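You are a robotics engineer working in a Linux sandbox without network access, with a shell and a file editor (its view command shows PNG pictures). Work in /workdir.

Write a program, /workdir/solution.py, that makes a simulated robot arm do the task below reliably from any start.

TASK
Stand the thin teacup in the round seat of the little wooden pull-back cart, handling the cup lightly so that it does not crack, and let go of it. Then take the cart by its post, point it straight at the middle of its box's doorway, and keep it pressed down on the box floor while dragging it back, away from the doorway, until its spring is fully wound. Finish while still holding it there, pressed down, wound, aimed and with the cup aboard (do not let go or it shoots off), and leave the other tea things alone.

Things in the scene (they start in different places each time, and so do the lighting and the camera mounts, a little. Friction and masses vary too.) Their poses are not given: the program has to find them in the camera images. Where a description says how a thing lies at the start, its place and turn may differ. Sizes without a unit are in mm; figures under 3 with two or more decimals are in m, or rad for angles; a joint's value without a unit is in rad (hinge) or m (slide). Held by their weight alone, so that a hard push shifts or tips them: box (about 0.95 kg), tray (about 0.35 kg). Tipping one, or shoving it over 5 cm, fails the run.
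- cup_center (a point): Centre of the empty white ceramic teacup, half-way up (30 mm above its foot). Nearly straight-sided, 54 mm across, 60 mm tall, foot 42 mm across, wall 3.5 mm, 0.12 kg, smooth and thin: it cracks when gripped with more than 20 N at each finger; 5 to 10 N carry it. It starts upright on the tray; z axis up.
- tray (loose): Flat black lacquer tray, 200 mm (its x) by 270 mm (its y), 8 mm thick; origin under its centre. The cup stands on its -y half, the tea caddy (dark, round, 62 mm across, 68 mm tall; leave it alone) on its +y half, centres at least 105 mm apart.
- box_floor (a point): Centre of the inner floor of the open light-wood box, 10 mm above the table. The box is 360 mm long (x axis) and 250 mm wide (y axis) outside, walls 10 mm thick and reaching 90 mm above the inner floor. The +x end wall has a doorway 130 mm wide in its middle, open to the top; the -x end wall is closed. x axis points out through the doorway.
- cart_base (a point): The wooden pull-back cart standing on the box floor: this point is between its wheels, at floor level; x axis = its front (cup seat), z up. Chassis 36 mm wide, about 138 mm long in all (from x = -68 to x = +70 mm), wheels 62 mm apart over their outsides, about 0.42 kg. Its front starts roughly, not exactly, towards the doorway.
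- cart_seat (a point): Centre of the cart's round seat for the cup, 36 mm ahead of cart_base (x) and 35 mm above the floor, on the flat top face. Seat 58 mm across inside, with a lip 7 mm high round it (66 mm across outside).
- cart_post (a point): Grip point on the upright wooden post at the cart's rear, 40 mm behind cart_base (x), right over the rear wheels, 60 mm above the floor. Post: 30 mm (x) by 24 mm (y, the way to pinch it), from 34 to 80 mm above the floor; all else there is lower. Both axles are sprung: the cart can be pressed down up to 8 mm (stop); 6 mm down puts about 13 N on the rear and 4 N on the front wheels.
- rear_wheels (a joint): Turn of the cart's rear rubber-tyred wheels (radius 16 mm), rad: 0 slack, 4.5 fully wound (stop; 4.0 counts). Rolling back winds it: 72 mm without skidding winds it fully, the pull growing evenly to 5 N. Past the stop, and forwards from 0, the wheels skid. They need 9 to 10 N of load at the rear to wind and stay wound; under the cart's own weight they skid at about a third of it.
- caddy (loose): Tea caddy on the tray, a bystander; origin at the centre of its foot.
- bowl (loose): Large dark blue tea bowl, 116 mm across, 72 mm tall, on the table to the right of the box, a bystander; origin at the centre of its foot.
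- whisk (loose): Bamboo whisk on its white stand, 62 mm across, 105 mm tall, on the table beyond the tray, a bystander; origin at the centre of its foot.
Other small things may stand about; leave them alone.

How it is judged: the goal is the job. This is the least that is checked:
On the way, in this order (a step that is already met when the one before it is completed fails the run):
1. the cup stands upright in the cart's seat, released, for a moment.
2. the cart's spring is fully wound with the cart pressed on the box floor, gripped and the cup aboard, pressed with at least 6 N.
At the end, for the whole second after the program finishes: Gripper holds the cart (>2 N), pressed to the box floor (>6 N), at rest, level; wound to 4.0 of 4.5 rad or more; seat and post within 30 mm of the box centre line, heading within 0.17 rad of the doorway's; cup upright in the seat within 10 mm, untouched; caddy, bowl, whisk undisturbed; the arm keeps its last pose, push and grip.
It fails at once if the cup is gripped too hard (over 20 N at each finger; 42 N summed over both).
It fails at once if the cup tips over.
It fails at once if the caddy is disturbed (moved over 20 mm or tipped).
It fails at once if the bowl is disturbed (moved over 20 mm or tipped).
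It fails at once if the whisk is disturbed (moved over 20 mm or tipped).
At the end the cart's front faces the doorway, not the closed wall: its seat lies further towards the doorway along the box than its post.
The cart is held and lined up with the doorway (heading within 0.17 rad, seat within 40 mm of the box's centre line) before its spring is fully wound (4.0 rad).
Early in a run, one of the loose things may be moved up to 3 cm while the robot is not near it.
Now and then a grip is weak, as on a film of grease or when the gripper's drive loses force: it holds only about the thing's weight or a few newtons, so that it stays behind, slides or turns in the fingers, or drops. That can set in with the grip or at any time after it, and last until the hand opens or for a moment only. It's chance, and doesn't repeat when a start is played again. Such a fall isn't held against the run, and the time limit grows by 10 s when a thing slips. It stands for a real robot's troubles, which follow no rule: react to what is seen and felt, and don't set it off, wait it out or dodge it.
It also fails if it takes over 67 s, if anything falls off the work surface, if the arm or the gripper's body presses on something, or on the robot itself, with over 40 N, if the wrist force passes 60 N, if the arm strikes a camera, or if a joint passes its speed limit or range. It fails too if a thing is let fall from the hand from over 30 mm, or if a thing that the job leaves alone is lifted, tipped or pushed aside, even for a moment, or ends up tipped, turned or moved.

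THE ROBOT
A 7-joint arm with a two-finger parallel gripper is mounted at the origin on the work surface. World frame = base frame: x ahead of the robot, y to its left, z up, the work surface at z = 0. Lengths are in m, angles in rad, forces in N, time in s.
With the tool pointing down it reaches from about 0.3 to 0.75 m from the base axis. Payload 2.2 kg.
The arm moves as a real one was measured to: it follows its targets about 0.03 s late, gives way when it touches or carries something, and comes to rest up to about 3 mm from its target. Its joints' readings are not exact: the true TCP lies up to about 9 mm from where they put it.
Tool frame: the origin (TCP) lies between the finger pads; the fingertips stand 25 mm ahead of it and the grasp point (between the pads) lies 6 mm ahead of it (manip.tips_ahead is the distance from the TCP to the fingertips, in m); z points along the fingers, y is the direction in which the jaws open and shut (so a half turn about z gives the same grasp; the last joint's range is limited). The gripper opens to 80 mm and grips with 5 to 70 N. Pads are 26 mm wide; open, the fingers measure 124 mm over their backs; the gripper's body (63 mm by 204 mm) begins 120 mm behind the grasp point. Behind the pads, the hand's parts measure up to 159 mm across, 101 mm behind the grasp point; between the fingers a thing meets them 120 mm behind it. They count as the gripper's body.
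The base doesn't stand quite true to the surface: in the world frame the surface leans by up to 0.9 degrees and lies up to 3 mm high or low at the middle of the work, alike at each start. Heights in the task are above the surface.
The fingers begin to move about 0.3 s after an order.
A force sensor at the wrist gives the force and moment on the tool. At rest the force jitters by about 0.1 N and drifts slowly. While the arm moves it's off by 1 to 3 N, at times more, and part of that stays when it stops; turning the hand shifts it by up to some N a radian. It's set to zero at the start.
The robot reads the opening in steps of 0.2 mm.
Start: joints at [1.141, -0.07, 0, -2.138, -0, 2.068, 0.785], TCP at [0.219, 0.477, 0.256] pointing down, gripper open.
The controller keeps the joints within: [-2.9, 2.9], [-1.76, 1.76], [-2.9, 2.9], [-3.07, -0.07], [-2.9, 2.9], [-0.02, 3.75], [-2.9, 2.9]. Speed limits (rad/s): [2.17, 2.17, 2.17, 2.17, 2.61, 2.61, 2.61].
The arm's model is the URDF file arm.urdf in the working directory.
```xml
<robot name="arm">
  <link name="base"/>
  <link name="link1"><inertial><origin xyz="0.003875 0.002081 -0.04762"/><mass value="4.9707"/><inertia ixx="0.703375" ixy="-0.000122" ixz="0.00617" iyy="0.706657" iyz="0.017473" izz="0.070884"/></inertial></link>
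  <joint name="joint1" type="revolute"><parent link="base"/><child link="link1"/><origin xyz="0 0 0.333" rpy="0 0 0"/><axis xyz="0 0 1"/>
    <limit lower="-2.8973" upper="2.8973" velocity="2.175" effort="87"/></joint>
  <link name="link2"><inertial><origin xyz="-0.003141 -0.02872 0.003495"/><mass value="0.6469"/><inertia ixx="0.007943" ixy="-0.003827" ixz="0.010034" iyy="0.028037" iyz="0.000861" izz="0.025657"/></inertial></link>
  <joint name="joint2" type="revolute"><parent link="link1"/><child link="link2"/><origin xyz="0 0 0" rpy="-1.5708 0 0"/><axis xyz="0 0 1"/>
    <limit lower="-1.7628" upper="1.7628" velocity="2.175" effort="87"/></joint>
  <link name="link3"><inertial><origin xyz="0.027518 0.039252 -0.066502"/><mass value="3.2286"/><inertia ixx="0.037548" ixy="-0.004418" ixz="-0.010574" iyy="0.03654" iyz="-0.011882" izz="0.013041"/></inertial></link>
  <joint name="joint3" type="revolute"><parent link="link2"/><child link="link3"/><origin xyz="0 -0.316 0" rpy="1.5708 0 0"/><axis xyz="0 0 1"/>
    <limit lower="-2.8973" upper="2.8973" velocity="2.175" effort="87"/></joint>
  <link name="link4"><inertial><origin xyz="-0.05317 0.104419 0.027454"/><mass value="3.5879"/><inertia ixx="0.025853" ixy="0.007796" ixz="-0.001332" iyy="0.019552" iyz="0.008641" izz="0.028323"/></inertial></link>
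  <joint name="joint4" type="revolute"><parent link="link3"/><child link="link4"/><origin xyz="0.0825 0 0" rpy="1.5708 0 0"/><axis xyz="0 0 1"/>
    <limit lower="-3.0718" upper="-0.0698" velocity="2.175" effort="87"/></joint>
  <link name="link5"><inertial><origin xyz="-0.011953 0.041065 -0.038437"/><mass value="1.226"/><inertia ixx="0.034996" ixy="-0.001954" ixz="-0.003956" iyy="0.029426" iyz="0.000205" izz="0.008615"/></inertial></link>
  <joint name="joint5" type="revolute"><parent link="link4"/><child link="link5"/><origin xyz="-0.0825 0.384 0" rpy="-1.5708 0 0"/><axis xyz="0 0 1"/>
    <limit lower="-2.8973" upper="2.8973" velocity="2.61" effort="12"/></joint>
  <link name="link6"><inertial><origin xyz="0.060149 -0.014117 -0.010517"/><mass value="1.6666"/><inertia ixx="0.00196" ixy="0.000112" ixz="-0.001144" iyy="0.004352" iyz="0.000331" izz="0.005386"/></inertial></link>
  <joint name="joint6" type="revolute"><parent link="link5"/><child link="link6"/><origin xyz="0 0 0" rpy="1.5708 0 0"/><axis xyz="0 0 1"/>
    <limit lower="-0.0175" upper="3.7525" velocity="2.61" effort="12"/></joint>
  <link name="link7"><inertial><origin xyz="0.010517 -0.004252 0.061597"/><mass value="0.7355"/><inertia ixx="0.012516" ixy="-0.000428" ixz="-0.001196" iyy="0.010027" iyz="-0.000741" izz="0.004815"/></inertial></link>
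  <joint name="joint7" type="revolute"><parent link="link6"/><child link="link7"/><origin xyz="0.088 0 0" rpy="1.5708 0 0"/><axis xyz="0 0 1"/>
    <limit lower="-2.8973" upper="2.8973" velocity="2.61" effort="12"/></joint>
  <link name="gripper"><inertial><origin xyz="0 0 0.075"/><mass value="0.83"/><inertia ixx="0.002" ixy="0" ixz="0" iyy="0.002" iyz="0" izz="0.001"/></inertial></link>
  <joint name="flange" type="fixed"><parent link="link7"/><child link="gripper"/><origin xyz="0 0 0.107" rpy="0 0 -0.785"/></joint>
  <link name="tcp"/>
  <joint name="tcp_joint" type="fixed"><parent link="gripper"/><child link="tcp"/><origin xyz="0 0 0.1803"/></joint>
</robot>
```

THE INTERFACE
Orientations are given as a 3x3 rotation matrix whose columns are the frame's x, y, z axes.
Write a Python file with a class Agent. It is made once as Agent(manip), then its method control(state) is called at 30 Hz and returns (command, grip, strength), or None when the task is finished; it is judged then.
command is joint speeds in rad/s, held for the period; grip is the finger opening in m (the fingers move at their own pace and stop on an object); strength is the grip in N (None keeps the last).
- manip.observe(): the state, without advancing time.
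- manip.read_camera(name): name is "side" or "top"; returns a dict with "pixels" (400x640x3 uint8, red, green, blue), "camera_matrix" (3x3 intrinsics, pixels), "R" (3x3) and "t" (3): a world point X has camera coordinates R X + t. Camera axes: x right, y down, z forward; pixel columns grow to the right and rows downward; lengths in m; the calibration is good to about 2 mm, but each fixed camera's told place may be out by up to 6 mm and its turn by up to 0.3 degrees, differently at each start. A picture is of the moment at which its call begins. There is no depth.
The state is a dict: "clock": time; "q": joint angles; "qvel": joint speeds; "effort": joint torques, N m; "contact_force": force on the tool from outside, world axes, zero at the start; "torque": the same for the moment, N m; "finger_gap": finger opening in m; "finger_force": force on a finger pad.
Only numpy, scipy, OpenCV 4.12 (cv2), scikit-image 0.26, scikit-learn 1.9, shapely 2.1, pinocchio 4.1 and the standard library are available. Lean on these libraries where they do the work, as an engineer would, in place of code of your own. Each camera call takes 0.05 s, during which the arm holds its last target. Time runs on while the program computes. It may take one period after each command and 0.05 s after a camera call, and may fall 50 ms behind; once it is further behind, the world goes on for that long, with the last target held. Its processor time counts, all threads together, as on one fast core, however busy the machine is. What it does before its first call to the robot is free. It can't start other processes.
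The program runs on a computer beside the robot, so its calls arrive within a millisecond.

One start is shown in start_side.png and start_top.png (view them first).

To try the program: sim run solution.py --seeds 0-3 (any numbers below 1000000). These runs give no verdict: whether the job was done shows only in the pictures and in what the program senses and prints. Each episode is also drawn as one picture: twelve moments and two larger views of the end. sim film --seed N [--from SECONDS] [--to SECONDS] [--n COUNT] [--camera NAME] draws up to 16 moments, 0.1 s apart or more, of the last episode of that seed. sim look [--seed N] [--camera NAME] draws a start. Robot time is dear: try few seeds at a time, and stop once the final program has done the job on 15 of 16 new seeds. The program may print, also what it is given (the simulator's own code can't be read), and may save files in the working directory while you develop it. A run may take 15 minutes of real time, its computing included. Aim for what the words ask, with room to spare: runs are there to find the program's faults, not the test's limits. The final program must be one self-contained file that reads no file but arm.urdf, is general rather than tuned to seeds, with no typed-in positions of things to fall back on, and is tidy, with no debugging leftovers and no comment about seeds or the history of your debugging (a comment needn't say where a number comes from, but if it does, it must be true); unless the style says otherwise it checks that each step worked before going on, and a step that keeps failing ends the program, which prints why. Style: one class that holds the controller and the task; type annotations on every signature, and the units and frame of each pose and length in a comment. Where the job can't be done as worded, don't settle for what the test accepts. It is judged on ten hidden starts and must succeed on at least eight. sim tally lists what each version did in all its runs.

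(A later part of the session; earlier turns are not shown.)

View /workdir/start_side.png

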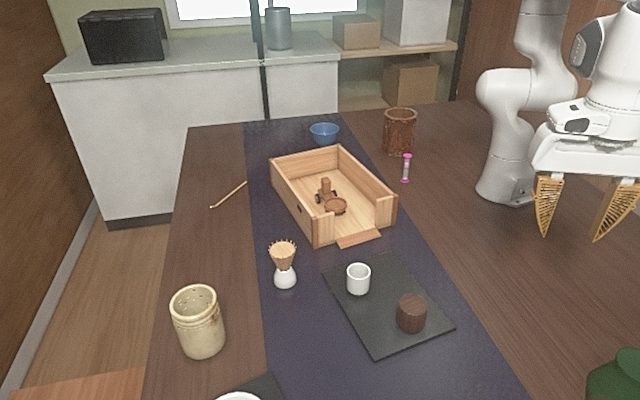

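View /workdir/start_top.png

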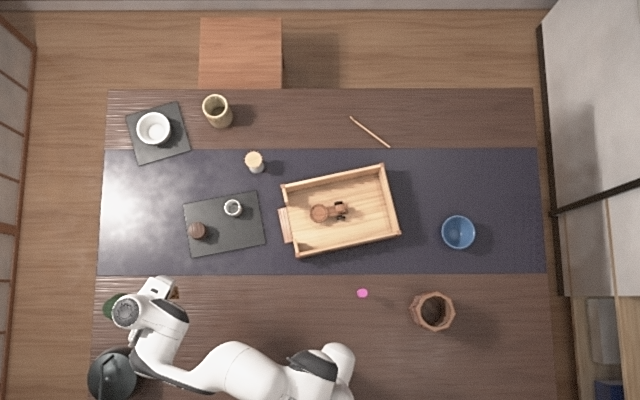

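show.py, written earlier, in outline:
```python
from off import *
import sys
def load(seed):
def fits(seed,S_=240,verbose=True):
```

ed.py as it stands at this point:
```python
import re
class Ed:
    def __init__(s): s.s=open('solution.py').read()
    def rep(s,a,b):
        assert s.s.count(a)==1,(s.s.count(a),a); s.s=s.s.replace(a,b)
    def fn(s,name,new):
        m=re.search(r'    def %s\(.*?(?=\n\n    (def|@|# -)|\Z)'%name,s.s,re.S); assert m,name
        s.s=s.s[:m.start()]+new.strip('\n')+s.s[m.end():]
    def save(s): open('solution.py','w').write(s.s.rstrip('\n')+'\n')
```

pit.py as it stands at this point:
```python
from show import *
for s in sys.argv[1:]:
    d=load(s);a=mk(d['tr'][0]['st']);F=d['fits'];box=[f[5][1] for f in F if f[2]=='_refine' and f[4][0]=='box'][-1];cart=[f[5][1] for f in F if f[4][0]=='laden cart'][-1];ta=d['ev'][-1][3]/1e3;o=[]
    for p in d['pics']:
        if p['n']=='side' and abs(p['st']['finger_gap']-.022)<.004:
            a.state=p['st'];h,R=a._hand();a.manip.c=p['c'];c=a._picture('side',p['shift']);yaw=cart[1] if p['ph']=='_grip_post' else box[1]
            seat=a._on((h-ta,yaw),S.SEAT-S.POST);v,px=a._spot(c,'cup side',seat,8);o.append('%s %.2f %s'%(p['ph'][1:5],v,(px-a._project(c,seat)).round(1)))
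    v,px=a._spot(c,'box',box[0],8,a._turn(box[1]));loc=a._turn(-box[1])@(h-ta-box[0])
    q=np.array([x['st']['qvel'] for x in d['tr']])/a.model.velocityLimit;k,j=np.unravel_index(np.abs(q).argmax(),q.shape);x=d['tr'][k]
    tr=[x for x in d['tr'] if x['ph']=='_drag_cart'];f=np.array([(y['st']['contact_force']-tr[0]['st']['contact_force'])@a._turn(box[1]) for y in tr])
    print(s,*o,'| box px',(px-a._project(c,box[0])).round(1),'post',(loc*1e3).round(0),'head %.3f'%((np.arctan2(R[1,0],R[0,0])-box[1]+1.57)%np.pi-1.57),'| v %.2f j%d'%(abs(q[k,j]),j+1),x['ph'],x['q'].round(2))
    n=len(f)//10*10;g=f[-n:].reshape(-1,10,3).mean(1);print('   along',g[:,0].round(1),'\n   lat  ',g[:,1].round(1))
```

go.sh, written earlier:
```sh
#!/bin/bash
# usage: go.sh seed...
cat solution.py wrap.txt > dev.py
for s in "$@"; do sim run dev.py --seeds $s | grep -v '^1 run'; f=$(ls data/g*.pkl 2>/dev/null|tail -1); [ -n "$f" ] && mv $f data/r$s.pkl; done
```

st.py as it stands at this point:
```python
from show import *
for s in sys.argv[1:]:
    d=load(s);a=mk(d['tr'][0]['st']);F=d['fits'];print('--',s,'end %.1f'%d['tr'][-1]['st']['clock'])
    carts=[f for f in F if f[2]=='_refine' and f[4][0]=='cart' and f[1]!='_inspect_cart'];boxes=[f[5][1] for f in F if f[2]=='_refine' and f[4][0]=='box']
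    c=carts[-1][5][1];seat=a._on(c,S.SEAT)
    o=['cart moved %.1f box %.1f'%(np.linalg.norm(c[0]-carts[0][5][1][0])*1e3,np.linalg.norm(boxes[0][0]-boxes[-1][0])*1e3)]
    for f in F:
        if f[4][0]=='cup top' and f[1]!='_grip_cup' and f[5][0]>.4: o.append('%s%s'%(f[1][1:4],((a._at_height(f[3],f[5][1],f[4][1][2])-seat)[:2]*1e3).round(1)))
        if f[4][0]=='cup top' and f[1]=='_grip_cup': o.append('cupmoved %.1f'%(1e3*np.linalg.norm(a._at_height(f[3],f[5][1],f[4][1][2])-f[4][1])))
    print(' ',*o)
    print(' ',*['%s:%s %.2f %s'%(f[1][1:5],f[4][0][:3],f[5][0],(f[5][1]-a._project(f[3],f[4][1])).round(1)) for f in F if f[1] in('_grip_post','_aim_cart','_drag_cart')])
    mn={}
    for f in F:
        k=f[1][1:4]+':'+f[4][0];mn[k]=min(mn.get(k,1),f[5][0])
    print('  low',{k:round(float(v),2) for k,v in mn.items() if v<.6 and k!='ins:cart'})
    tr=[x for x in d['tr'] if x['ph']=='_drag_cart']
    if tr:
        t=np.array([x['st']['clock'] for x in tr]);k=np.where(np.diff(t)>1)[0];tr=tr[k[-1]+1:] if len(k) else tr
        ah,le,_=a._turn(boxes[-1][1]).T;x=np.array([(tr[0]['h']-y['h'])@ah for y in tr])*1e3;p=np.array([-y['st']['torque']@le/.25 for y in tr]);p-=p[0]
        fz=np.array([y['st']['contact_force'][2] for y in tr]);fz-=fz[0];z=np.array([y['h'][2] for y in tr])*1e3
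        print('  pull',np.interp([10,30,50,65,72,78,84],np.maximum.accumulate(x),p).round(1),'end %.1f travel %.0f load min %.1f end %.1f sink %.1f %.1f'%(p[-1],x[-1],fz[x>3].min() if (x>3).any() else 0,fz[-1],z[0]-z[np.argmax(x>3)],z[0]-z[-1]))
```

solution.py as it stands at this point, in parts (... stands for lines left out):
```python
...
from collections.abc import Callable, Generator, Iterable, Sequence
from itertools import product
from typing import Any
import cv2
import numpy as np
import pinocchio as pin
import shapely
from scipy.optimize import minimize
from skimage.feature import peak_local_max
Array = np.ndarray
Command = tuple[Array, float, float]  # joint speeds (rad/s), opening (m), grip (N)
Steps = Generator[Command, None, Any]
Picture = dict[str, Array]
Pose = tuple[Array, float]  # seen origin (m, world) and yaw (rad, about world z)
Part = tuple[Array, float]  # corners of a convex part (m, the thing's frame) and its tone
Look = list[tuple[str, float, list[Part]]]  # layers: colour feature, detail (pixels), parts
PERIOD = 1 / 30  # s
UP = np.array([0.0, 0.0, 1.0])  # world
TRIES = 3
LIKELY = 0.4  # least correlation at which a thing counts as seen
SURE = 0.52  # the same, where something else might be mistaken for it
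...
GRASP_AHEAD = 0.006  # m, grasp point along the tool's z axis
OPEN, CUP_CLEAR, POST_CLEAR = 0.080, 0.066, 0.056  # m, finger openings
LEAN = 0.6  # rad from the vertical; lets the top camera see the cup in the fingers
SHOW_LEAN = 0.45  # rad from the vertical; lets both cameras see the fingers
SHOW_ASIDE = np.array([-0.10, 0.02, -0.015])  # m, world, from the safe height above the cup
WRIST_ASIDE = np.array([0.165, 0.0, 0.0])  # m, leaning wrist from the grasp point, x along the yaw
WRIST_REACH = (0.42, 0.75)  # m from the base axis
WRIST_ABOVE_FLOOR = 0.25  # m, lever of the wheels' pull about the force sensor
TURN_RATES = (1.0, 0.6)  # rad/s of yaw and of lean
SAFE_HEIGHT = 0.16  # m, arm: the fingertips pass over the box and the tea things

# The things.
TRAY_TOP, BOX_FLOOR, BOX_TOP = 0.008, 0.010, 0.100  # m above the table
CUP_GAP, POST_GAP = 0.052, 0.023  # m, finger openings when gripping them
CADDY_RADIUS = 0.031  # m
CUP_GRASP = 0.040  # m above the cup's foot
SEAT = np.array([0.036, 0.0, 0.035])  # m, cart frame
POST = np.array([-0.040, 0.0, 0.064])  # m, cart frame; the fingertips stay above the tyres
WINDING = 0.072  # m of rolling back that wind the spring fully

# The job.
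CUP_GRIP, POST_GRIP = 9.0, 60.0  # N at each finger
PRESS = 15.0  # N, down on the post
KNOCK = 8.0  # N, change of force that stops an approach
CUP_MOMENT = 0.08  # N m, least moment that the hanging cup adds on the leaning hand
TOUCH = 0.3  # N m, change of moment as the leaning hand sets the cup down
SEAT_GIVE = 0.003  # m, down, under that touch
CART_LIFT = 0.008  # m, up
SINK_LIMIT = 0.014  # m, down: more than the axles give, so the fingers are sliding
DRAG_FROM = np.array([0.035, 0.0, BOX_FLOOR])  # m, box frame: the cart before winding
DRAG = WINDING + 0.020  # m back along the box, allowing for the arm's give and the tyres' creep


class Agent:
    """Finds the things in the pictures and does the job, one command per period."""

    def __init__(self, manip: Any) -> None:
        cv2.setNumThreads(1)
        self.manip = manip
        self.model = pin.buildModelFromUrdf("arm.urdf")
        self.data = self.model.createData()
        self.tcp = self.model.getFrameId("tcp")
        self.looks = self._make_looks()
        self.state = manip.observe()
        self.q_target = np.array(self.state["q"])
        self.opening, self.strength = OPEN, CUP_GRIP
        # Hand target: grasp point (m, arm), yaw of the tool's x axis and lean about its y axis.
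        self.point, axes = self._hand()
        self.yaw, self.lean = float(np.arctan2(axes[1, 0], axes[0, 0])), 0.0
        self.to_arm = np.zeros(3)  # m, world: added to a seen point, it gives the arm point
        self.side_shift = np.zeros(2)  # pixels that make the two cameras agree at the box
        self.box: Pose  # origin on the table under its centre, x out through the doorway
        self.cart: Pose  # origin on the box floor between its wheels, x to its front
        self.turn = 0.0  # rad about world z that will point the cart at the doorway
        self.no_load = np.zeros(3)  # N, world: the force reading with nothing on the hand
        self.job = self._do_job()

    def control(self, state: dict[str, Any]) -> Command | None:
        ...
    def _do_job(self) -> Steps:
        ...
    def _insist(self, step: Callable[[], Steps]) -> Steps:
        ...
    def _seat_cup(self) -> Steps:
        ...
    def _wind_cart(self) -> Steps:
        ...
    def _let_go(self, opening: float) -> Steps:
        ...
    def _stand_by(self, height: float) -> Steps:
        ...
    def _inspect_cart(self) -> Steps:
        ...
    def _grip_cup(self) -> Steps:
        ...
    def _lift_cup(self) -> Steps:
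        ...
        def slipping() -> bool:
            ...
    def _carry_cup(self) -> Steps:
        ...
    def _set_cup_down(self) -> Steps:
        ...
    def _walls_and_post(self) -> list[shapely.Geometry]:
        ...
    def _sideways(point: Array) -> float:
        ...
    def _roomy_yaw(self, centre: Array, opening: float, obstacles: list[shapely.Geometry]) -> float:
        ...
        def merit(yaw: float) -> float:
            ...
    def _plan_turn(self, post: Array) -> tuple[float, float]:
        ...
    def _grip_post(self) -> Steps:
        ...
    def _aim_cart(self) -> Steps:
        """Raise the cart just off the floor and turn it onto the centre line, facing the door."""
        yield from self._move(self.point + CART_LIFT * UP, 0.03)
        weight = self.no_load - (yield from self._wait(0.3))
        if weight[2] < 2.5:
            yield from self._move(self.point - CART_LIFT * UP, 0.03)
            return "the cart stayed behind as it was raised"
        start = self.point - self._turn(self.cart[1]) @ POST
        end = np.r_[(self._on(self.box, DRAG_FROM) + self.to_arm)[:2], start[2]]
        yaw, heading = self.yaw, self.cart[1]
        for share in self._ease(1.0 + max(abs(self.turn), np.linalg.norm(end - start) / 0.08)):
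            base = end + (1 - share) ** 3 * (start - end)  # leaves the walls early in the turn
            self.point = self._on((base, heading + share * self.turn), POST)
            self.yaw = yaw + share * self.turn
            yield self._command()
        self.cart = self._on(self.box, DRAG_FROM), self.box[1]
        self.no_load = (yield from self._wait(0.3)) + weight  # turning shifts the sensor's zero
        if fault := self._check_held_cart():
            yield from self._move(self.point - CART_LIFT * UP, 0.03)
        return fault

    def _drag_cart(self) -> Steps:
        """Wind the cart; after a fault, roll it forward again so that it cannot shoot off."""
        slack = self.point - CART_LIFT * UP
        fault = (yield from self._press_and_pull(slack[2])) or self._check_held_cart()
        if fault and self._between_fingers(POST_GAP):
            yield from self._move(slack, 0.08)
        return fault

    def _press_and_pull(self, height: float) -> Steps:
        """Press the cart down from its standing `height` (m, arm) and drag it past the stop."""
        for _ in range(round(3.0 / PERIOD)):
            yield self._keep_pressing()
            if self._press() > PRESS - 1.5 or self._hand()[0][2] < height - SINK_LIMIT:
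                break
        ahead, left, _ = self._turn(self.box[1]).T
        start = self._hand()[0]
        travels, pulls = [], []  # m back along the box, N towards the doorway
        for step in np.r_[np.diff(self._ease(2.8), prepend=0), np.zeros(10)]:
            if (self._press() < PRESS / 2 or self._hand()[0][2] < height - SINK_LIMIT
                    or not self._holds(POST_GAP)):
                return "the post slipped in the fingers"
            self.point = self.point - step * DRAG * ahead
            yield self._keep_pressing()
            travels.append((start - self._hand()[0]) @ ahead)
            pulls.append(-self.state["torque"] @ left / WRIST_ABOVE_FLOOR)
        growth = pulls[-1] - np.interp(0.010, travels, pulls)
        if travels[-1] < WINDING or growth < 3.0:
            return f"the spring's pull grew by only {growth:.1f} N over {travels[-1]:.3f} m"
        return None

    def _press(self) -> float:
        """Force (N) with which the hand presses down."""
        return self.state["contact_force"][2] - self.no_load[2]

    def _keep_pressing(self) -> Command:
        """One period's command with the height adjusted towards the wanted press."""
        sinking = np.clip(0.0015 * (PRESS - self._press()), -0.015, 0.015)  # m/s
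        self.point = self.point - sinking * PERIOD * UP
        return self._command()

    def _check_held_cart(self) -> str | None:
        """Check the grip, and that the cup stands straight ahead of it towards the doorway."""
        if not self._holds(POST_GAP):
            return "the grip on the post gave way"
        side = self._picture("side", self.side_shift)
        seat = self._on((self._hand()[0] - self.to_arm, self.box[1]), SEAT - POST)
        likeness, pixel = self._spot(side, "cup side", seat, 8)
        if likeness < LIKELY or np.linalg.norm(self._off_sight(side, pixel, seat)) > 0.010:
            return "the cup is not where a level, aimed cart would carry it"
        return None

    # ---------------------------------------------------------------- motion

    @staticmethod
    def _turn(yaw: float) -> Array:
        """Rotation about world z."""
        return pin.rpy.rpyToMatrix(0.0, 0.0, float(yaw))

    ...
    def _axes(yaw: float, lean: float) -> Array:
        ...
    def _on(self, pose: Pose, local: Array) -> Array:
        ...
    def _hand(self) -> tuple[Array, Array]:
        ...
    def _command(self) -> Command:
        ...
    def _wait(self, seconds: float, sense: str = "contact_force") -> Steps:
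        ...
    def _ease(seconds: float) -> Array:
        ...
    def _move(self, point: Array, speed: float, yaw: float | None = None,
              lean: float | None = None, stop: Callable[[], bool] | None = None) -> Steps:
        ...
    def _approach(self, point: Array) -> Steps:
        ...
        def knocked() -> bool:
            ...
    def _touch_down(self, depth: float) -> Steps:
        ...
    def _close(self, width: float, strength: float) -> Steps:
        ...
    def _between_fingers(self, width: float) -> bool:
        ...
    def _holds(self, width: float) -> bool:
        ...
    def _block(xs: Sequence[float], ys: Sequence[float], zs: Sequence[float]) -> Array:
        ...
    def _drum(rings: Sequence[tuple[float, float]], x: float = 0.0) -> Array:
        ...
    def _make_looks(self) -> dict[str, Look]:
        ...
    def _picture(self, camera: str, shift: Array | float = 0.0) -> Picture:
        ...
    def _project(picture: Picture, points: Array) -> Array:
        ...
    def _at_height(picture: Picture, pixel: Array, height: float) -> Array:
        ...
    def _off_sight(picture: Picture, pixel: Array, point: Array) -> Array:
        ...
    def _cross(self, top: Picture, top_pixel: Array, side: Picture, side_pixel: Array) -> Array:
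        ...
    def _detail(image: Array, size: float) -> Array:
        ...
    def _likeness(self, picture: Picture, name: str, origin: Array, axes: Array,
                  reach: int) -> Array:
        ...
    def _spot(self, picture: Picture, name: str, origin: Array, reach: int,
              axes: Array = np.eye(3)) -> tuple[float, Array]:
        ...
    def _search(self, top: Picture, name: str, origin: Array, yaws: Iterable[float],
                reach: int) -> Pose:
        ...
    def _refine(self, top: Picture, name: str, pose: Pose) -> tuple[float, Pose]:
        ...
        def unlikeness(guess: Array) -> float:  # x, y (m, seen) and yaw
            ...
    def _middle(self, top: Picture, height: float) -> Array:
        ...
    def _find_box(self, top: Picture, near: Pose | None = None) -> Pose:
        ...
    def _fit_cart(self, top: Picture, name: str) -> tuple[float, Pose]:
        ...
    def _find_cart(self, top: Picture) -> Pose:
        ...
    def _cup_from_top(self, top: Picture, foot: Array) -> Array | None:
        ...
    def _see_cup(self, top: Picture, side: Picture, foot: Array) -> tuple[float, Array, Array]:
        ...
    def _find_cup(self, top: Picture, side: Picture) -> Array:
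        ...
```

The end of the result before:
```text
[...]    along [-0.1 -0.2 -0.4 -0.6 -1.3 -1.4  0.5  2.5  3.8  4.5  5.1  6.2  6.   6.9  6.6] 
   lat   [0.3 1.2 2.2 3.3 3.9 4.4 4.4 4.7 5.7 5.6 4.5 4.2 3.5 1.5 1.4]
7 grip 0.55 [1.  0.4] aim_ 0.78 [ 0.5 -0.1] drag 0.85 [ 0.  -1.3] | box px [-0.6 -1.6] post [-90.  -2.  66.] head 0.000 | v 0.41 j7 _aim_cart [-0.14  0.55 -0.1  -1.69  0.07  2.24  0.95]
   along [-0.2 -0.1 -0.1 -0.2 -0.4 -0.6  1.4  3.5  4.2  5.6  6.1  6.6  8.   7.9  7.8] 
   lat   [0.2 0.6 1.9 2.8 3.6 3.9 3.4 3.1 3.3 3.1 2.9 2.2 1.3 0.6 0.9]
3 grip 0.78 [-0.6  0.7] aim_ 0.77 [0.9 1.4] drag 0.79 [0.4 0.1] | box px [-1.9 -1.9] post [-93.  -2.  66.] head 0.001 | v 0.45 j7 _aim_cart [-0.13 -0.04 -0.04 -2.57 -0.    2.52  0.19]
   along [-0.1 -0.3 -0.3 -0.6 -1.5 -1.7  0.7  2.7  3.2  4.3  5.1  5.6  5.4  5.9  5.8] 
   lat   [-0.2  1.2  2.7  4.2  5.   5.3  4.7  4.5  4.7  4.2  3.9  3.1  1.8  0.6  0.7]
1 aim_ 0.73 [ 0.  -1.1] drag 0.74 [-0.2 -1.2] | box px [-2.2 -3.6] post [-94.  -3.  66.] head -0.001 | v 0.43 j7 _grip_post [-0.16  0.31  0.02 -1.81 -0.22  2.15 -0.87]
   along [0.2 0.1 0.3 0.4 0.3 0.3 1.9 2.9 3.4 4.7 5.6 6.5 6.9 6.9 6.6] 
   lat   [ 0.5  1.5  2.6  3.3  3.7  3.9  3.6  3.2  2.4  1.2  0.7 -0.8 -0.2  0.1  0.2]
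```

```bash
cd /workdir; cat > bx.py <<'E'
from show import *
L=[]
for s in sys.argv[1:]:
    d=load(s);a=mk(d['tr'][0]['st']);F=d['fits'];box=[f[5][1] for f in F if f[2]=='_refine' and f[4][0]=='box'][-1];o=[];I=[]
    for p in d['pics']:
        if p['n']=='side' and p['ph'] in('_aim_cart','_drag_cart'):
            a.manip.c=p['c'];c=a._picture('side',p['shift']);v,px=a._spot(c,'box',box[0],8,a._turn(box[1]));I.append(p['c']['pixels'][110:270,240:420,1])
            o.append('%.2f %s'%(v,(a._turn(-box[1])@(a._at_height(c,px,0)-box[0])*1e3)[:2].round(1)))
    print(s,*o);L.append(cv2.resize(np.dstack([I[-2],I[-2],I[-1]]),None,fx=3,fy=3,interpolation=cv2.INTER_CUBIC))
grid(L,3)
E
python3 bx.py 9 4 7 3 1 5
```

View /workdir/pics/z.png

```text
9 0.70 [-0.2 -0.5] 0.65 [-14.6  -3.3]
4 0.66 [ 4.2 -0.2] 0.64 [-9.9 -3.4]
7 0.74 [2.1 0.5] 0.72 [-10.   -1.3]
3 0.62 [ 2.  -0.3] 0.61 [-12.4  -2.9]
1 0.62 [-1.4  2.3] 0.59 [-23.5   1.8]
5 0.69 [1.4 0.5] 0.66 [-9.7  0.6]
```

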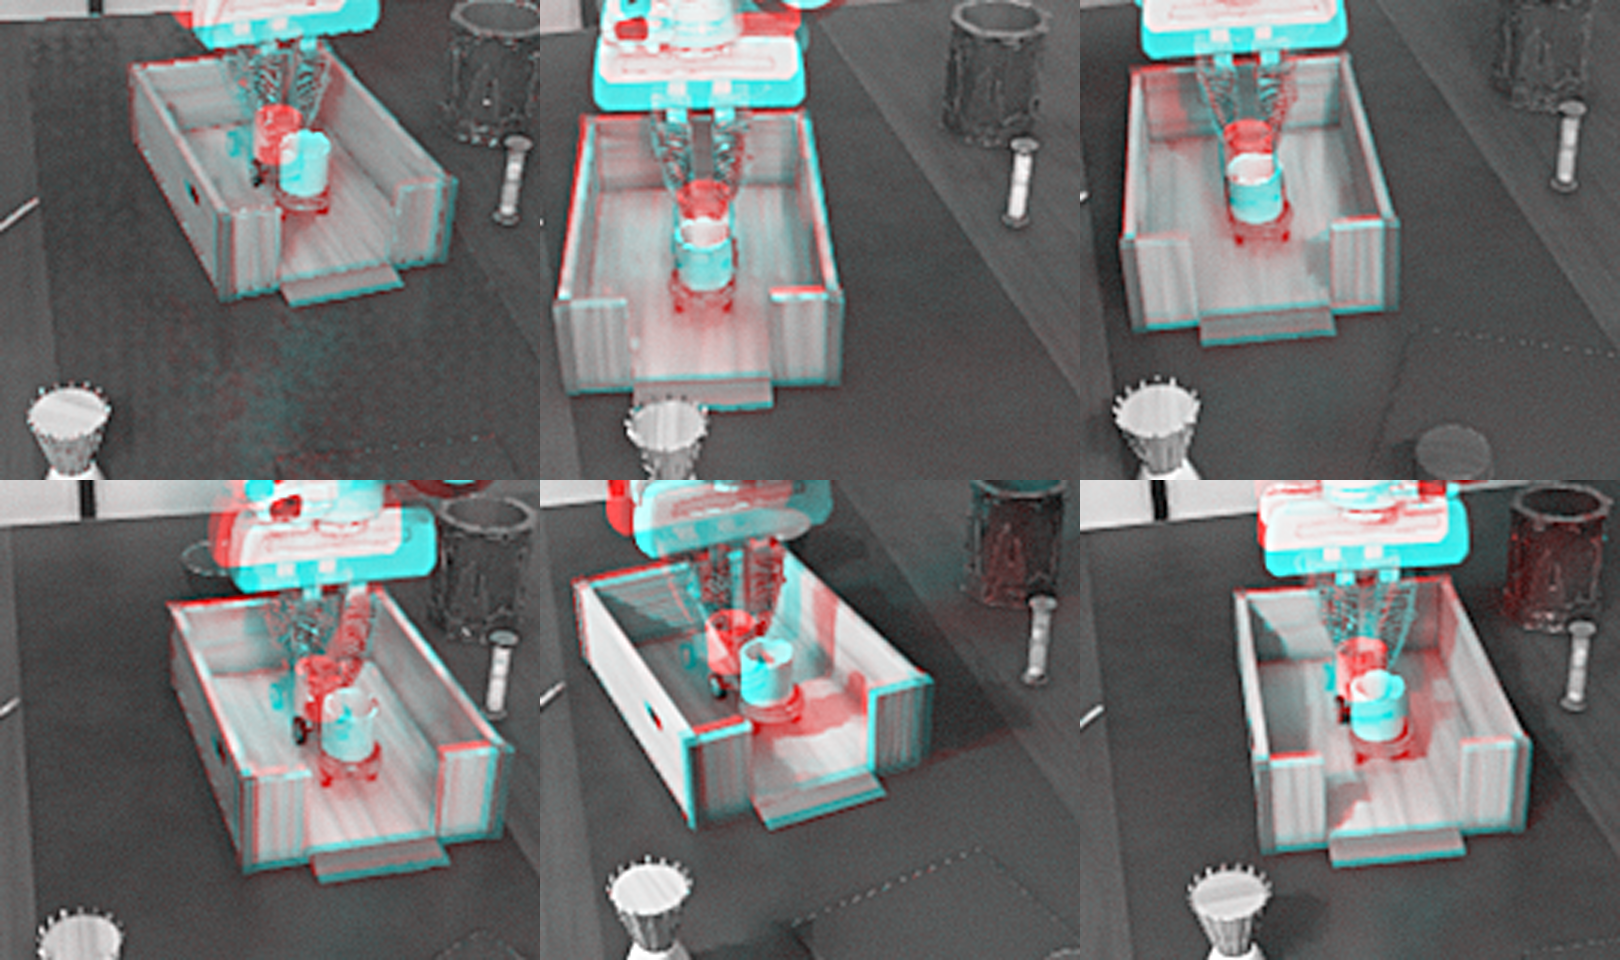

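```bash
cd /workdir; python3 - <<'E'
from ed import Ed
e=Ed()
e.fn('_press_and_pull','''
    def _press_and_pull(self, height: float) -> Steps:
        """Press the cart down from its standing `height` (m, arm) and roll it back to the stop.

        The box stands loose, so if it is seen to come along, the rest is done with more press.
        """
        ahead, left, _ = self._turn(self.box[1]).T
        box_before, start = self._box_from_side(), self._hand()[0]
        travel, slid = 0.0, 0.0  # m back along the box, of the hand and of the box
        pulls = []  # pairs of travel (m) and pull towards the doorway (N)

        def slipping() -> bool:
            return self._hand()[0][2] < height - SINK_LIMIT or not self._holds(POST_GAP)

        for press in PRESSES:
            while self._press() < 0.9 * press:
                if slipping():
                    return "the post slipped as the cart was pressed down"
                yield self._keep_pressing(press)
            speed, deadline = 0.0, self.state["clock"] + 5.0  # m/s, s
            while travel < DRAG + slid and self.state["clock"] < deadline:
                if slipping() or self._press() < press / 2:
                    return "the post slipped as the cart was dragged"
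                speed = min(speed + 0.1 * PERIOD, 0.04, 0.005 + 2.5 * (DRAG + slid - travel))
                self.point = self.point - speed * PERIOD * ahead
                yield self._keep_pressing(press)
                travel = (start - self._hand()[0]) @ ahead
                pulls.append((travel, -self.state["torque"] @ left / WRIST_LEVER))
            yield from self._wait(0.2)
            slid = (box_before - self._box_from_side()) @ ahead
            if travel - slid > WOUND:
                break
        else:
            return "the box slid along before the spring was wound"
        growth = -self.state["torque"] @ left / WRIST_LEVER - np.interp(0.01, *zip(*pulls))
        if slipping() or self._press() < press / 2 or growth < PULL_GROWTH:
            return "the press or the spring's pull is too weak for a wound cart"
        return None

    def _box_from_side(self) -> Array:
        """The box's origin (m, seen) by the side camera, which sees it under the hand."""
        side = self._picture("side", self.side_shift)
        _, pixel = self._spot(side, "box", self.box[0], 8, self._turn(self.box[1]))
        return self._at_height(side, pixel, 0.0)
''')
e.fn('_keep_pressing','''
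    def _keep_pressing(self, press: float) -> Command:
        """One period's command that works towards `press` (N) and yields to sideways force."""
        ahead, left, _ = self._turn(self.box[1]).T
        sideways = (self.state["torque"] - self.no_moment) @ ahead / WRIST_LEVER  # N, to the left
        velocity = 0.002 * sideways * left + 0.0015 * (self._press() - press) * UP  # m/s, world
        self.point = self.point + np.clip(velocity, -0.018, 0.018) * PERIOD
        return self._command()
''')
e.rep('''turning shifts the sensor's zero
''','''turning shifts the sensor's zero
        self.no_moment = np.array(self.state["torque"])
''')
e.rep('''nothing on the hand
''','''nothing on the hand
        self.no_moment = np.zeros(3)  # N m, world: the moment reading before a contact
''')
e.rep("WRIST_ABOVE_FLOOR = 0.25  # m, lever of the wheels' pull about the force sensor","WRIST_LEVER = 0.33  # m, moment read for each N that acts along the floor on the held cart")
e.rep("PRESS = 15.0  # N, down on the post","PRESSES = (24.0, 31.0)  # N, down on the post: enough to hold the box on the table as well\nPULL_GROWTH = 2.0  # N, least rise of the pull from 10 mm of winding to the end")
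e.rep("WINDING = 0.072  # m of rolling back that wind the spring fully\n","")
e.rep("DRAG = WINDING + 0.020  # m back along the box, allowing for the arm's give and the tyres' creep","DRAG = 0.077  # m back along the box: 72 mm to the stop, and the give of the grip and the tyres\nWOUND = 0.069  # m, least travel over the box floor that passes for reaching the stop")
e.rep("9.0, 60.0","9.0, 68.0")
e.rep('TURN_RATES = (1.0, 0.6)','TURN_RATES = (0.95, 0.6)')
e.save()
E
sed -i 's#le/.25#le/.33#; s/\[10,30,50,65,72,78,84\]/[10,30,50,65,70,72,74,76]/' st.py
sed -i "s/I\[-2\],I\[-2\]/I[-4],I[-4]/" bx.py
./go.sh 1 3; python3 st.py 1 3; python3 pit.py 1 3; python3 bx.py 1 3; python3 -c "
from show import *
plot(1,24,34)"
```

View /workdir/pics/p.png

```text
seed 1: ran (52.64 s, 0.56 s of it while the program computed)
  peaks (forces smoothed over 0.04 s; joint_speed as a share of its limit): {'wrist_N': 32.69, 'joint_speed': 0.56}
    cup moment 0.188
    cart weight 5.2
    cart weight 5.1
    At 38.7 s: the box slid along before the spring was wound
    cart weight 5.4
    cart weight 5.3
    Done at 51.2 s: holding the cart wound, aimed and laden
seed 3: ran (32.78 s, 0.35 s of it while the program computed)
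  peaks (forces smoothed over 0.04 s; joint_speed as a share of its limit): {'wrist_N': 25.54, 'joint_speed': 0.45}
    cup moment 0.239
    cart weight 5.6
    cart weight 5.8
    Done at 31.4 s: holding the cart wound, aimed and laden
-- 1 end 51.2
  cart moved 0.5 box 13.5 cupmoved 0.2 set[1.3 1.5] set[-0.5 -0.8] ins[-1.1 -0.2] ins[-54.1 147.3]
  grip:fin 0.45 [-0.6  2.2] aim_:cup 0.72 [ 0.1 -0.5] drag:box 0.60 [0.6 0.4] drag:box 0.65 [-0.1 -1.2] drag:box 0.60 [-1.5 -2.6] grip:fin 0.48 [-0.2  0.1] aim_:cup 0.72 [-0.4  0.3] drag:box 0.63 [ 0.3 -0.1] drag:box 0.66 [-0.4 -0.9] drag:cup 0.75 [-0.7 -1.1]
  low {'gri:fingers': 0.45}
  pull [ 6.6  7.1  7.9  8.4  8.4  8.3  8.3 12. ] end 10.5 travel 78 load min 27.5 end 29.1 sink 14.2 14.8
-- 3 end 31.4
  cart moved 0.6 box 1.6 cupmoved 0.4 set[-1.9  0.4] set[-0.6  0.3] ins[ 1.3 -1.9]
  grip:fin 0.64 [-1.2  1.2] aim_:cup 0.78 [0.7 1.4] drag:box 0.61 [0.3 0.6] drag:box 0.62 [-0.  -0.1] drag:cup 0.82 [ 0.1 -0.3]
  low {}
  pull [ 7.2  8.2  9.2  9.7  9.7  9.6  9.7 10.2] end 9.9 travel 78 load min 26.4 end 29.4 sink 13.8 15.0
1 grip 0.16 [-2.9  5.9] aim_ 0.72 [ 0.2 -0.5] drag 0.72 [ 0.2 -0.5] drag 0.76 [-0.2 -1.2] drag 0.77 [-0.2 -1.2] grip 0.68 [-0.5  0.3] aim_ 0.72 [-0.4  0.3] drag 0.72 [-0.4  0.3] drag 0.75 [-0.7 -1.1] drag 0.75 [-0.7 -1.1] | box px [-0.4 -0.9] post [-83.   3.  64.] head -0.001 | v 0.56 j7 _grip_post [-0.06  0.19 -0.04 -2.02 -0.24  2.25 -0.88]
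   along [ 0.1  0.1  0.3  0.5  0.1 -0.4  0.2  4.3  5.   6.   6.9  7.2  7.4  8.5  8.5  8.   9.5  9.8 10.6  9.6  2.9  0.5 -0.3 -1.5 -4.6 -4.5 -4.5 -4.2 -5.  -5.3 -5.3 -1.4 -0.8
 -0.2  0.7  0.8  1.7  2.1  4.3  3.9] 
   lat   [-0.1  0.6  1.4  1.5  1.   0.4 -0.4 -1.  -1.5 -1.9 -1.6 -2.1 -2.2 -1.6 -0.9 -0.6 -0.4 -0.4 -0.5 -0.3 -0.1  1.2  2.1  1.7 -8.6 -7.4 -6.9 -6.9 -7.4 -7.9 -8.7 -8.7 -9.
 -9.3 -9.3 -9.2 -9.5 -9.3 -9.4 -9.2]
3 grip 0.78 [-0.5  0.9] aim_ 0.78 [0.7 1.4] drag 0.78 [0.7 1.4] drag 0.82 [ 0.1 -0.3] drag 0.82 [ 0.1 -0.3] | box px [-0.  -0.1] post [-83.   3.  64.] head 0.000 | v 0.45 j7 _aim_cart [-0.13 -0.04 -0.04 -2.56 -0.    2.53  0.19]
   along [-0.1 -0.1  0.1 -1.1 -2.1 -2.6  0.5  4.7  5.4  6.2  6.6  7.   6.9  8.1  8.2] 
   lat   [ 0.4  1.3  2.4  2.5  1.8  0.9 -0.2 -0.7 -0.8 -1.2 -1.8 -1.2 -1.5 -1.4 -0.9]
1 0.66 [13.6  0.7] 0.66 [13.6  0.7] 0.69 [6.1 1.5] 0.67 [-3.9  0.6] 0.63 [-0.2  1.1] 0.63 [-0.2  1.2] 0.66 [-5.6  1. ] 0.66 [-5.6  1. ]
3 0.61 [3.8 0.1] 0.61 [3.8 0.1] 0.62 [-0.7  0.1] 0.62 [-0.7  0.1]
```

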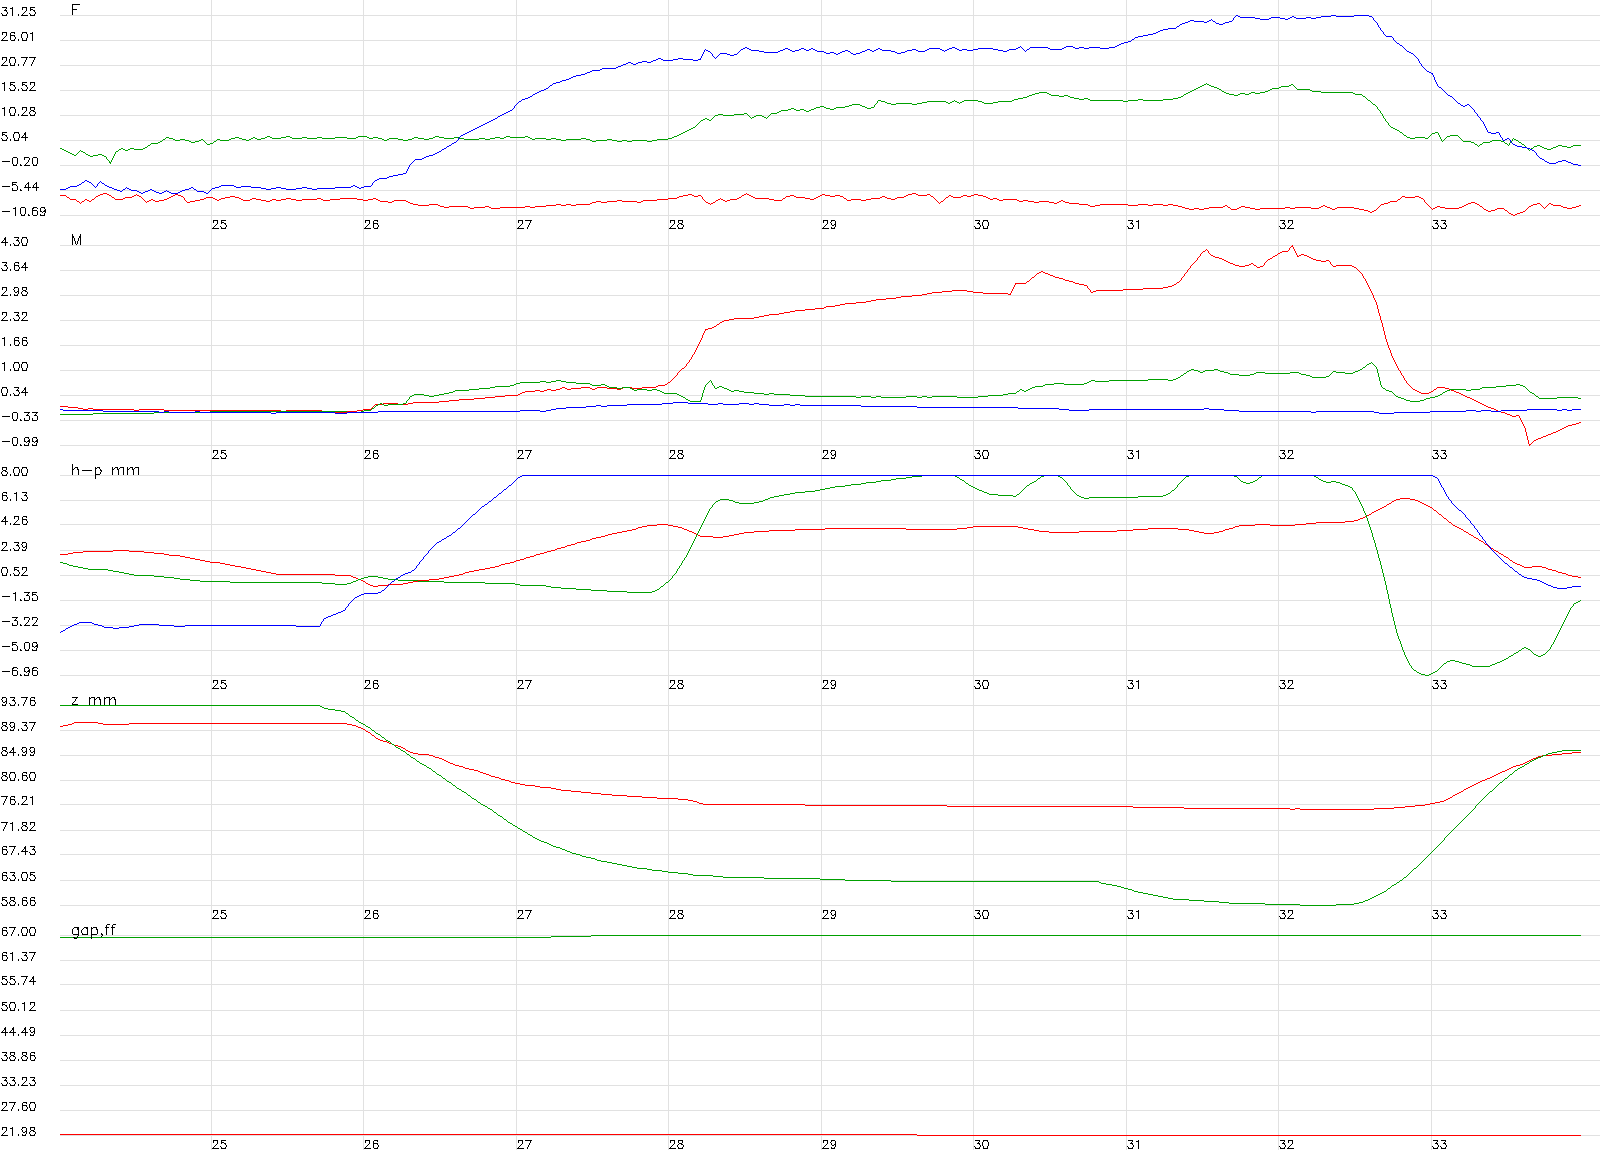

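```bash
cd /workdir; cat solution.py wrap.txt > dev.py; cat >> dev.py <<'E'
def _pp(s,height):
    ahead,left,_=s._turn(s.box[1]).T; sg=np.sign(np.cos(s.yaw-s.box[1])); start=s._hand()[0]
    for _ in range(45): yield s._keep_pressing(10)
    for press,up in((10,0),(16,0),(24,0),(24,.035),(16,.035),(16,.07)):
        l0=s.lean
        for k in range(24):
            s.lean=l0+(-sg*up-l0)*min(1,k/15); yield s._keep_pressing(press)
        o=[]
        for dr in(1,-1):
            R=[]
            while True:
                s.point=s.point-dr*.03*PERIOD*ahead; yield s._keep_pressing(press)
                x=(start-s._hand()[0])@ahead
                if .015<x<.028: R.append([(s.state['contact_force']-s.no_load)@ahead,-(s.state['torque']-s.no_moment)@left,s._press(),1e3*(height-s._hand()[0][2])])
                if (x>.035 if dr>0 else x<.008): break
            o.append(np.mean(R,0).round(2))
        side=s._picture('side',s.side_shift);seat=s._on((s._hand()[0]-s.to_arm,s.box[1]),SEAT-POST)
        print(press,up,'back',o[0],'fwd',o[1],(s._spot(side,'cup side',seat,8)[1]-s._project(side,seat)).round(1))
Agent._press_and_pull=_pp
Agent._check_held_cart=lambda s:None
E
sim run dev.py --seeds 1; mv data/g*.pkl data/rx.pkl
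```

```text
seed 1: ran (48.21 s, 0.44 s of it while the program computed)
  peaks (forces smoothed over 0.04 s; joint_speed as a share of its limit): {'wrist_N': 25.21, 'joint_speed': 0.48}
  printed:
    cup moment 0.187
    cart weight 5.2
    cart weight 5.0
    10 0 back [ 2.39  1.21 10.09  5.13] fwd [ 0.56  0.58 10.24  5.3 ] [ 0.  -0.9]
    16 0 back [ 4.11  2.   15.5   7.13] fwd [-2.1  -0.05 16.27  6.73] [-0.  -1.1]
    24 0 back [ 4.98  2.44 23.46  9.53] fwd [-5.89 -0.99 24.2   8.84] [-0.2 -1.7]
    24 0.035 back [ 3.05  1.59 23.95  9.75] fwd [-0.84  0.4  23.94  9.79] [-0.1 -2.1]
    16 0.035 back [ 2.35  1.32 16.42  9.14] fwd [-0.26  0.49 16.09  9.22] [-0.2 -2.1]
    16 0.07 back [ 2.2   1.3  16.15  9.41] fwd [-0.17  0.49 16.15  9.44] [-0.2 -2.8]
    Done at 46.9 s: holding the cart wound, aimed and laden
seed 1 drawn, picture: /workdir/pics/film_25_1.png
1 run
```

```bash
cd /workdir; python3 - <<'E'
from ed import Ed
e=Ed()
e.fn('_press_and_pull','''
    def _press_and_pull(self, height: float) -> Steps:
        """Press the cart down from its standing `height` (m, arm) and roll it back to the stop.

        If the stop is not felt where it is due, the loose box may be coming along, so the
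        search goes on for a little way with more press.
        """
        ahead, left, _ = self._turn(self.box[1]).T
        start = self._hand()[0]
        travels, pulls = [0.0], [0.0]  # m back along the box, N towards the doorway

        def slipping() -> bool:
            return self._hand()[0][2] < height - SINK_LIMIT or not self._holds(POST_GAP)

        for press, farthest in DRAGS:
            while self._press() < 0.9 * press:
                if slipping():
                    return "the post slipped as the cart was pressed down"
                yield self._keep_pressing(press)
            speed = 0.0  # m/s
            while travels[-1] < farthest:
                speed = min(speed + 0.1 * PERIOD, np.clip(3 * (WOUND - travels[-1]), 0.01, 0.04))
                self.point = self.point - speed * PERIOD * ahead
                yield self._keep_pressing(press)
                if slipping() or self._press() < press / 2:
                    return "the post slipped as the cart was dragged"
                travels.append(max(travels[-1], (start - self._hand()[0]) @ ahead))
                pulls.append((self.no_moment - self.state["torque"]) @ left / WRIST_LEVER)
                if pulls[-1] > JAMMED:
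                    return "the cart does not roll"
                step = pulls[-1] - np.interp(travels[-1] - 0.004, travels, pulls)
                if travels[-1] > WOUND and step > STOP_STEP:
                    yield from self._wait(0.3)
                    firm = not slipping() and self._press() > 0.7 * press
                    return None if firm else "the post slipped as the wound cart was held"
        return "the spring's stop was not felt"
''')
e.fn('_box_from_side','@@');e.rep('@@\n\n','')
a=e.s.index('PRESSES =');b=e.s.index('KNOCK =');e.s=e.s[:a]+e.s[b:]
a=e.s.index('DRAG = 0.077');b=e.s.index('\n\nclass Agent')
e.s=e.s[:a]+'''DRAGS = ((22.0, 0.081), (30.0, 0.089))  # press (N, down), farthest travel (m, back along the box)
WOUND = 0.069  # m back along the box, from where on the spring's stop is expected
STOP_STEP = 0.8  # N, rise of the pull within 4 mm that marks the stop
JAMMED = 18.0  # N of pull
'''+e.s[b:]
e.rep('SINK_LIMIT = 0.014','CART_PITCH = 0.07  # rad, nose up: the laden cart stands nose down on its softer front axle\nSINK_LIMIT = 0.015')
e.rep('''        """Raise the cart just off the floor and turn it onto the centre line, facing the door."""
        yield from self._move(self.point + CART_LIFT * UP, 0.03)
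''','''        """Hold the cart level just off the floor and turn it onto the centre line, door ahead."""
        nose_up = -CART_PITCH * np.sign(np.cos(self.yaw - self.cart[1]))
        yield from self._move(self.point + CART_LIFT * UP, 0.03, lean=nose_up)
''')
e.s=e.s.replace('self._move(self.point - CART_LIFT * UP, 0.03)','self._move(self.point - CART_LIFT * UP, 0.03, lean=0.0)').replace('self._move(slack, 0.08)','self._move(slack, 0.08, lean=0.0)')
e.save()
w=open('wrap.txt').read()
w+='''def _dj(s):
    yield from _Base._do_job(s)
    s.ph='after'; yield from s._wait(1.0); s._picture('side')
Agent._do_job=_dj
'''
open('wrap.txt','w').write(w)
E
cat > pull.py <<'E'
from show import *
L=[]
for s in sys.argv[1:]:
    d=load(s);a=mk(d['tr'][0]['st']);box=[f[5][1] for f in d['fits'] if f[2]=='_refine' and f[4][0]=='box'][-1]
    tr=[x for x in d['tr'] if x['ph'] in('_drag_cart','after')]
    if not tr: continue
    t=np.array([x['st']['clock'] for x in tr]);k=np.where(np.diff(t)>1)[0];tr=tr[k[-1]+1:] if len(k) else tr
    ah,le,_=a._turn(box[1]).T;x=np.array([(tr[0]['h']-y['h'])@ah for y in tr])*1e3;p=np.array([-y['st']['torque']@le/.33 for y in tr]);p-=p[0]
    fz=np.array([y['st']['contact_force'][2] for y in tr]);fz-=fz[0];z=np.array([y['h'][2] for y in tr])*1e3
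    I=[q['c'] for q in d['pics'] if q['n']=='side' and q['ph'] in('_aim_cart','after')][-2:]
    u=a._project(I[0],a._on(box,np.array([.19,0,.01])));W=[cv2.getRectSubPix(c['pixels'][...,0].astype(np.float32),(64,24),u) for c in I]
    sh=cv2.findTransformECC(W[0],W[-1],np.eye(2,3,dtype=np.float32),cv2.MOTION_TRANSLATION)[1][:,2];sl=(a._at_height(I[0],u,.01)-a._at_height(I[0],u+sh,.01))@ah*1e3
    im=np.full((320,480,3),255,np.uint8)
    for v in range(0,15,2): cv2.line(im,(0,310-v*20),(480,310-v*20),(220,)*3);cv2.putText(im,str(v),(0,310-v*20),0,.4,0)
    cv2.line(im,(20+360,0),(380,320),(200,)*3)
    for y,c in((p,(0,0,255)),(fz/3,(255,0,0))): cv2.polylines(im,[np.c_[20+x*5,310-y*20].astype(np.int32)],False,c)
    txt='%s travel %.1f box slid %.1f load %.1f sink %.1f'%(s,x[-1],sl,fz[-1],z[0]-z[-1]);print(txt);cv2.putText(im,txt,(20,14),0,.5,0);L.append(im)
grid(L,4)
E
./go.sh 1 3 6; python3 pit.py 1 3 6 | grep -v -e along -e lat; python3 pull.py 1 3 6
```

View /workdir/pics/z.png

```text
seed 1: ran (33.19 s, 0.38 s of it while the program computed)
  peaks (forces smoothed over 0.04 s; joint_speed as a share of its limit): {'wrist_N': 23.03, 'joint_speed': 0.48}
    cup moment 0.187
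    cart weight 5.1
    cart weight 4.9
    Done at 30.8 s: holding the cart wound, aimed and laden
seed 3: ran (33.87 s, 0.42 s of it while the program computed)
  peaks (forces smoothed over 0.04 s; joint_speed as a share of its limit): {'wrist_N': 22.7, 'joint_speed': 0.51}
    cup moment 0.240
    cart weight 5.4
    cart weight 5.6
    Done at 31.5 s: holding the cart wound, aimed and laden
seed 6: ran (31.0 s, 0.35 s of it while the program computed)
  peaks (forces smoothed over 0.04 s; joint_speed as a share of its limit): {'wrist_N': 22.74, 'joint_speed': 0.39}
    cup moment 0.249
    cart weight 4.5
    cart weight 4.6
    Done at 28.6 s: holding the cart wound, aimed and laden
1 grip 0.31 [1.2 0.5] aim_ 0.73 [ 0.1 -1.8] drag 0.76 [-0.2 -2. ] fter 0.76 [-0.2 -2. ] | box px [ 0.1 -1. ] post [-78.  -1.  64.] head 0.000 | v 0.48 j7 _grip_post [-0.16  0.32  0.04 -1.84 -0.26  2.19 -0.83]
3 grip 0.79 [-0.4  0.9] aim_ 0.80 [ 0.4 -0. ] drag 0.82 [ 0.  -1.2] fter 0.83 [ 0.  -1.2] | box px [-0.   0.3] post [-79.   2.  64.] head -0.000 | v 0.51 j7 _aim_cart [-0.1  -0.07 -0.08 -2.63  0.06  2.62  0.21]
6 grip 0.75 [0.8 0.4] aim_ 0.79 [1. 1.] drag 0.79 [ 0.6 -0.7] fter 0.79 [ 0.6 -0.7] | box px [-0.3  0.2] post [-82.   3.  65.] head -0.001 | v 0.39 j7 _grip_post [-0.19  0.44  0.03 -1.67 -0.25  2.11 -0.76]
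1 travel 73.1 box slid 0.1 load 27.1 sink 14.4
3 travel 74.6 box slid -0.0 load 27.3 sink 15.2
6 travel 75.7 box slid 0.1 load 26.4 sink 14.1
```

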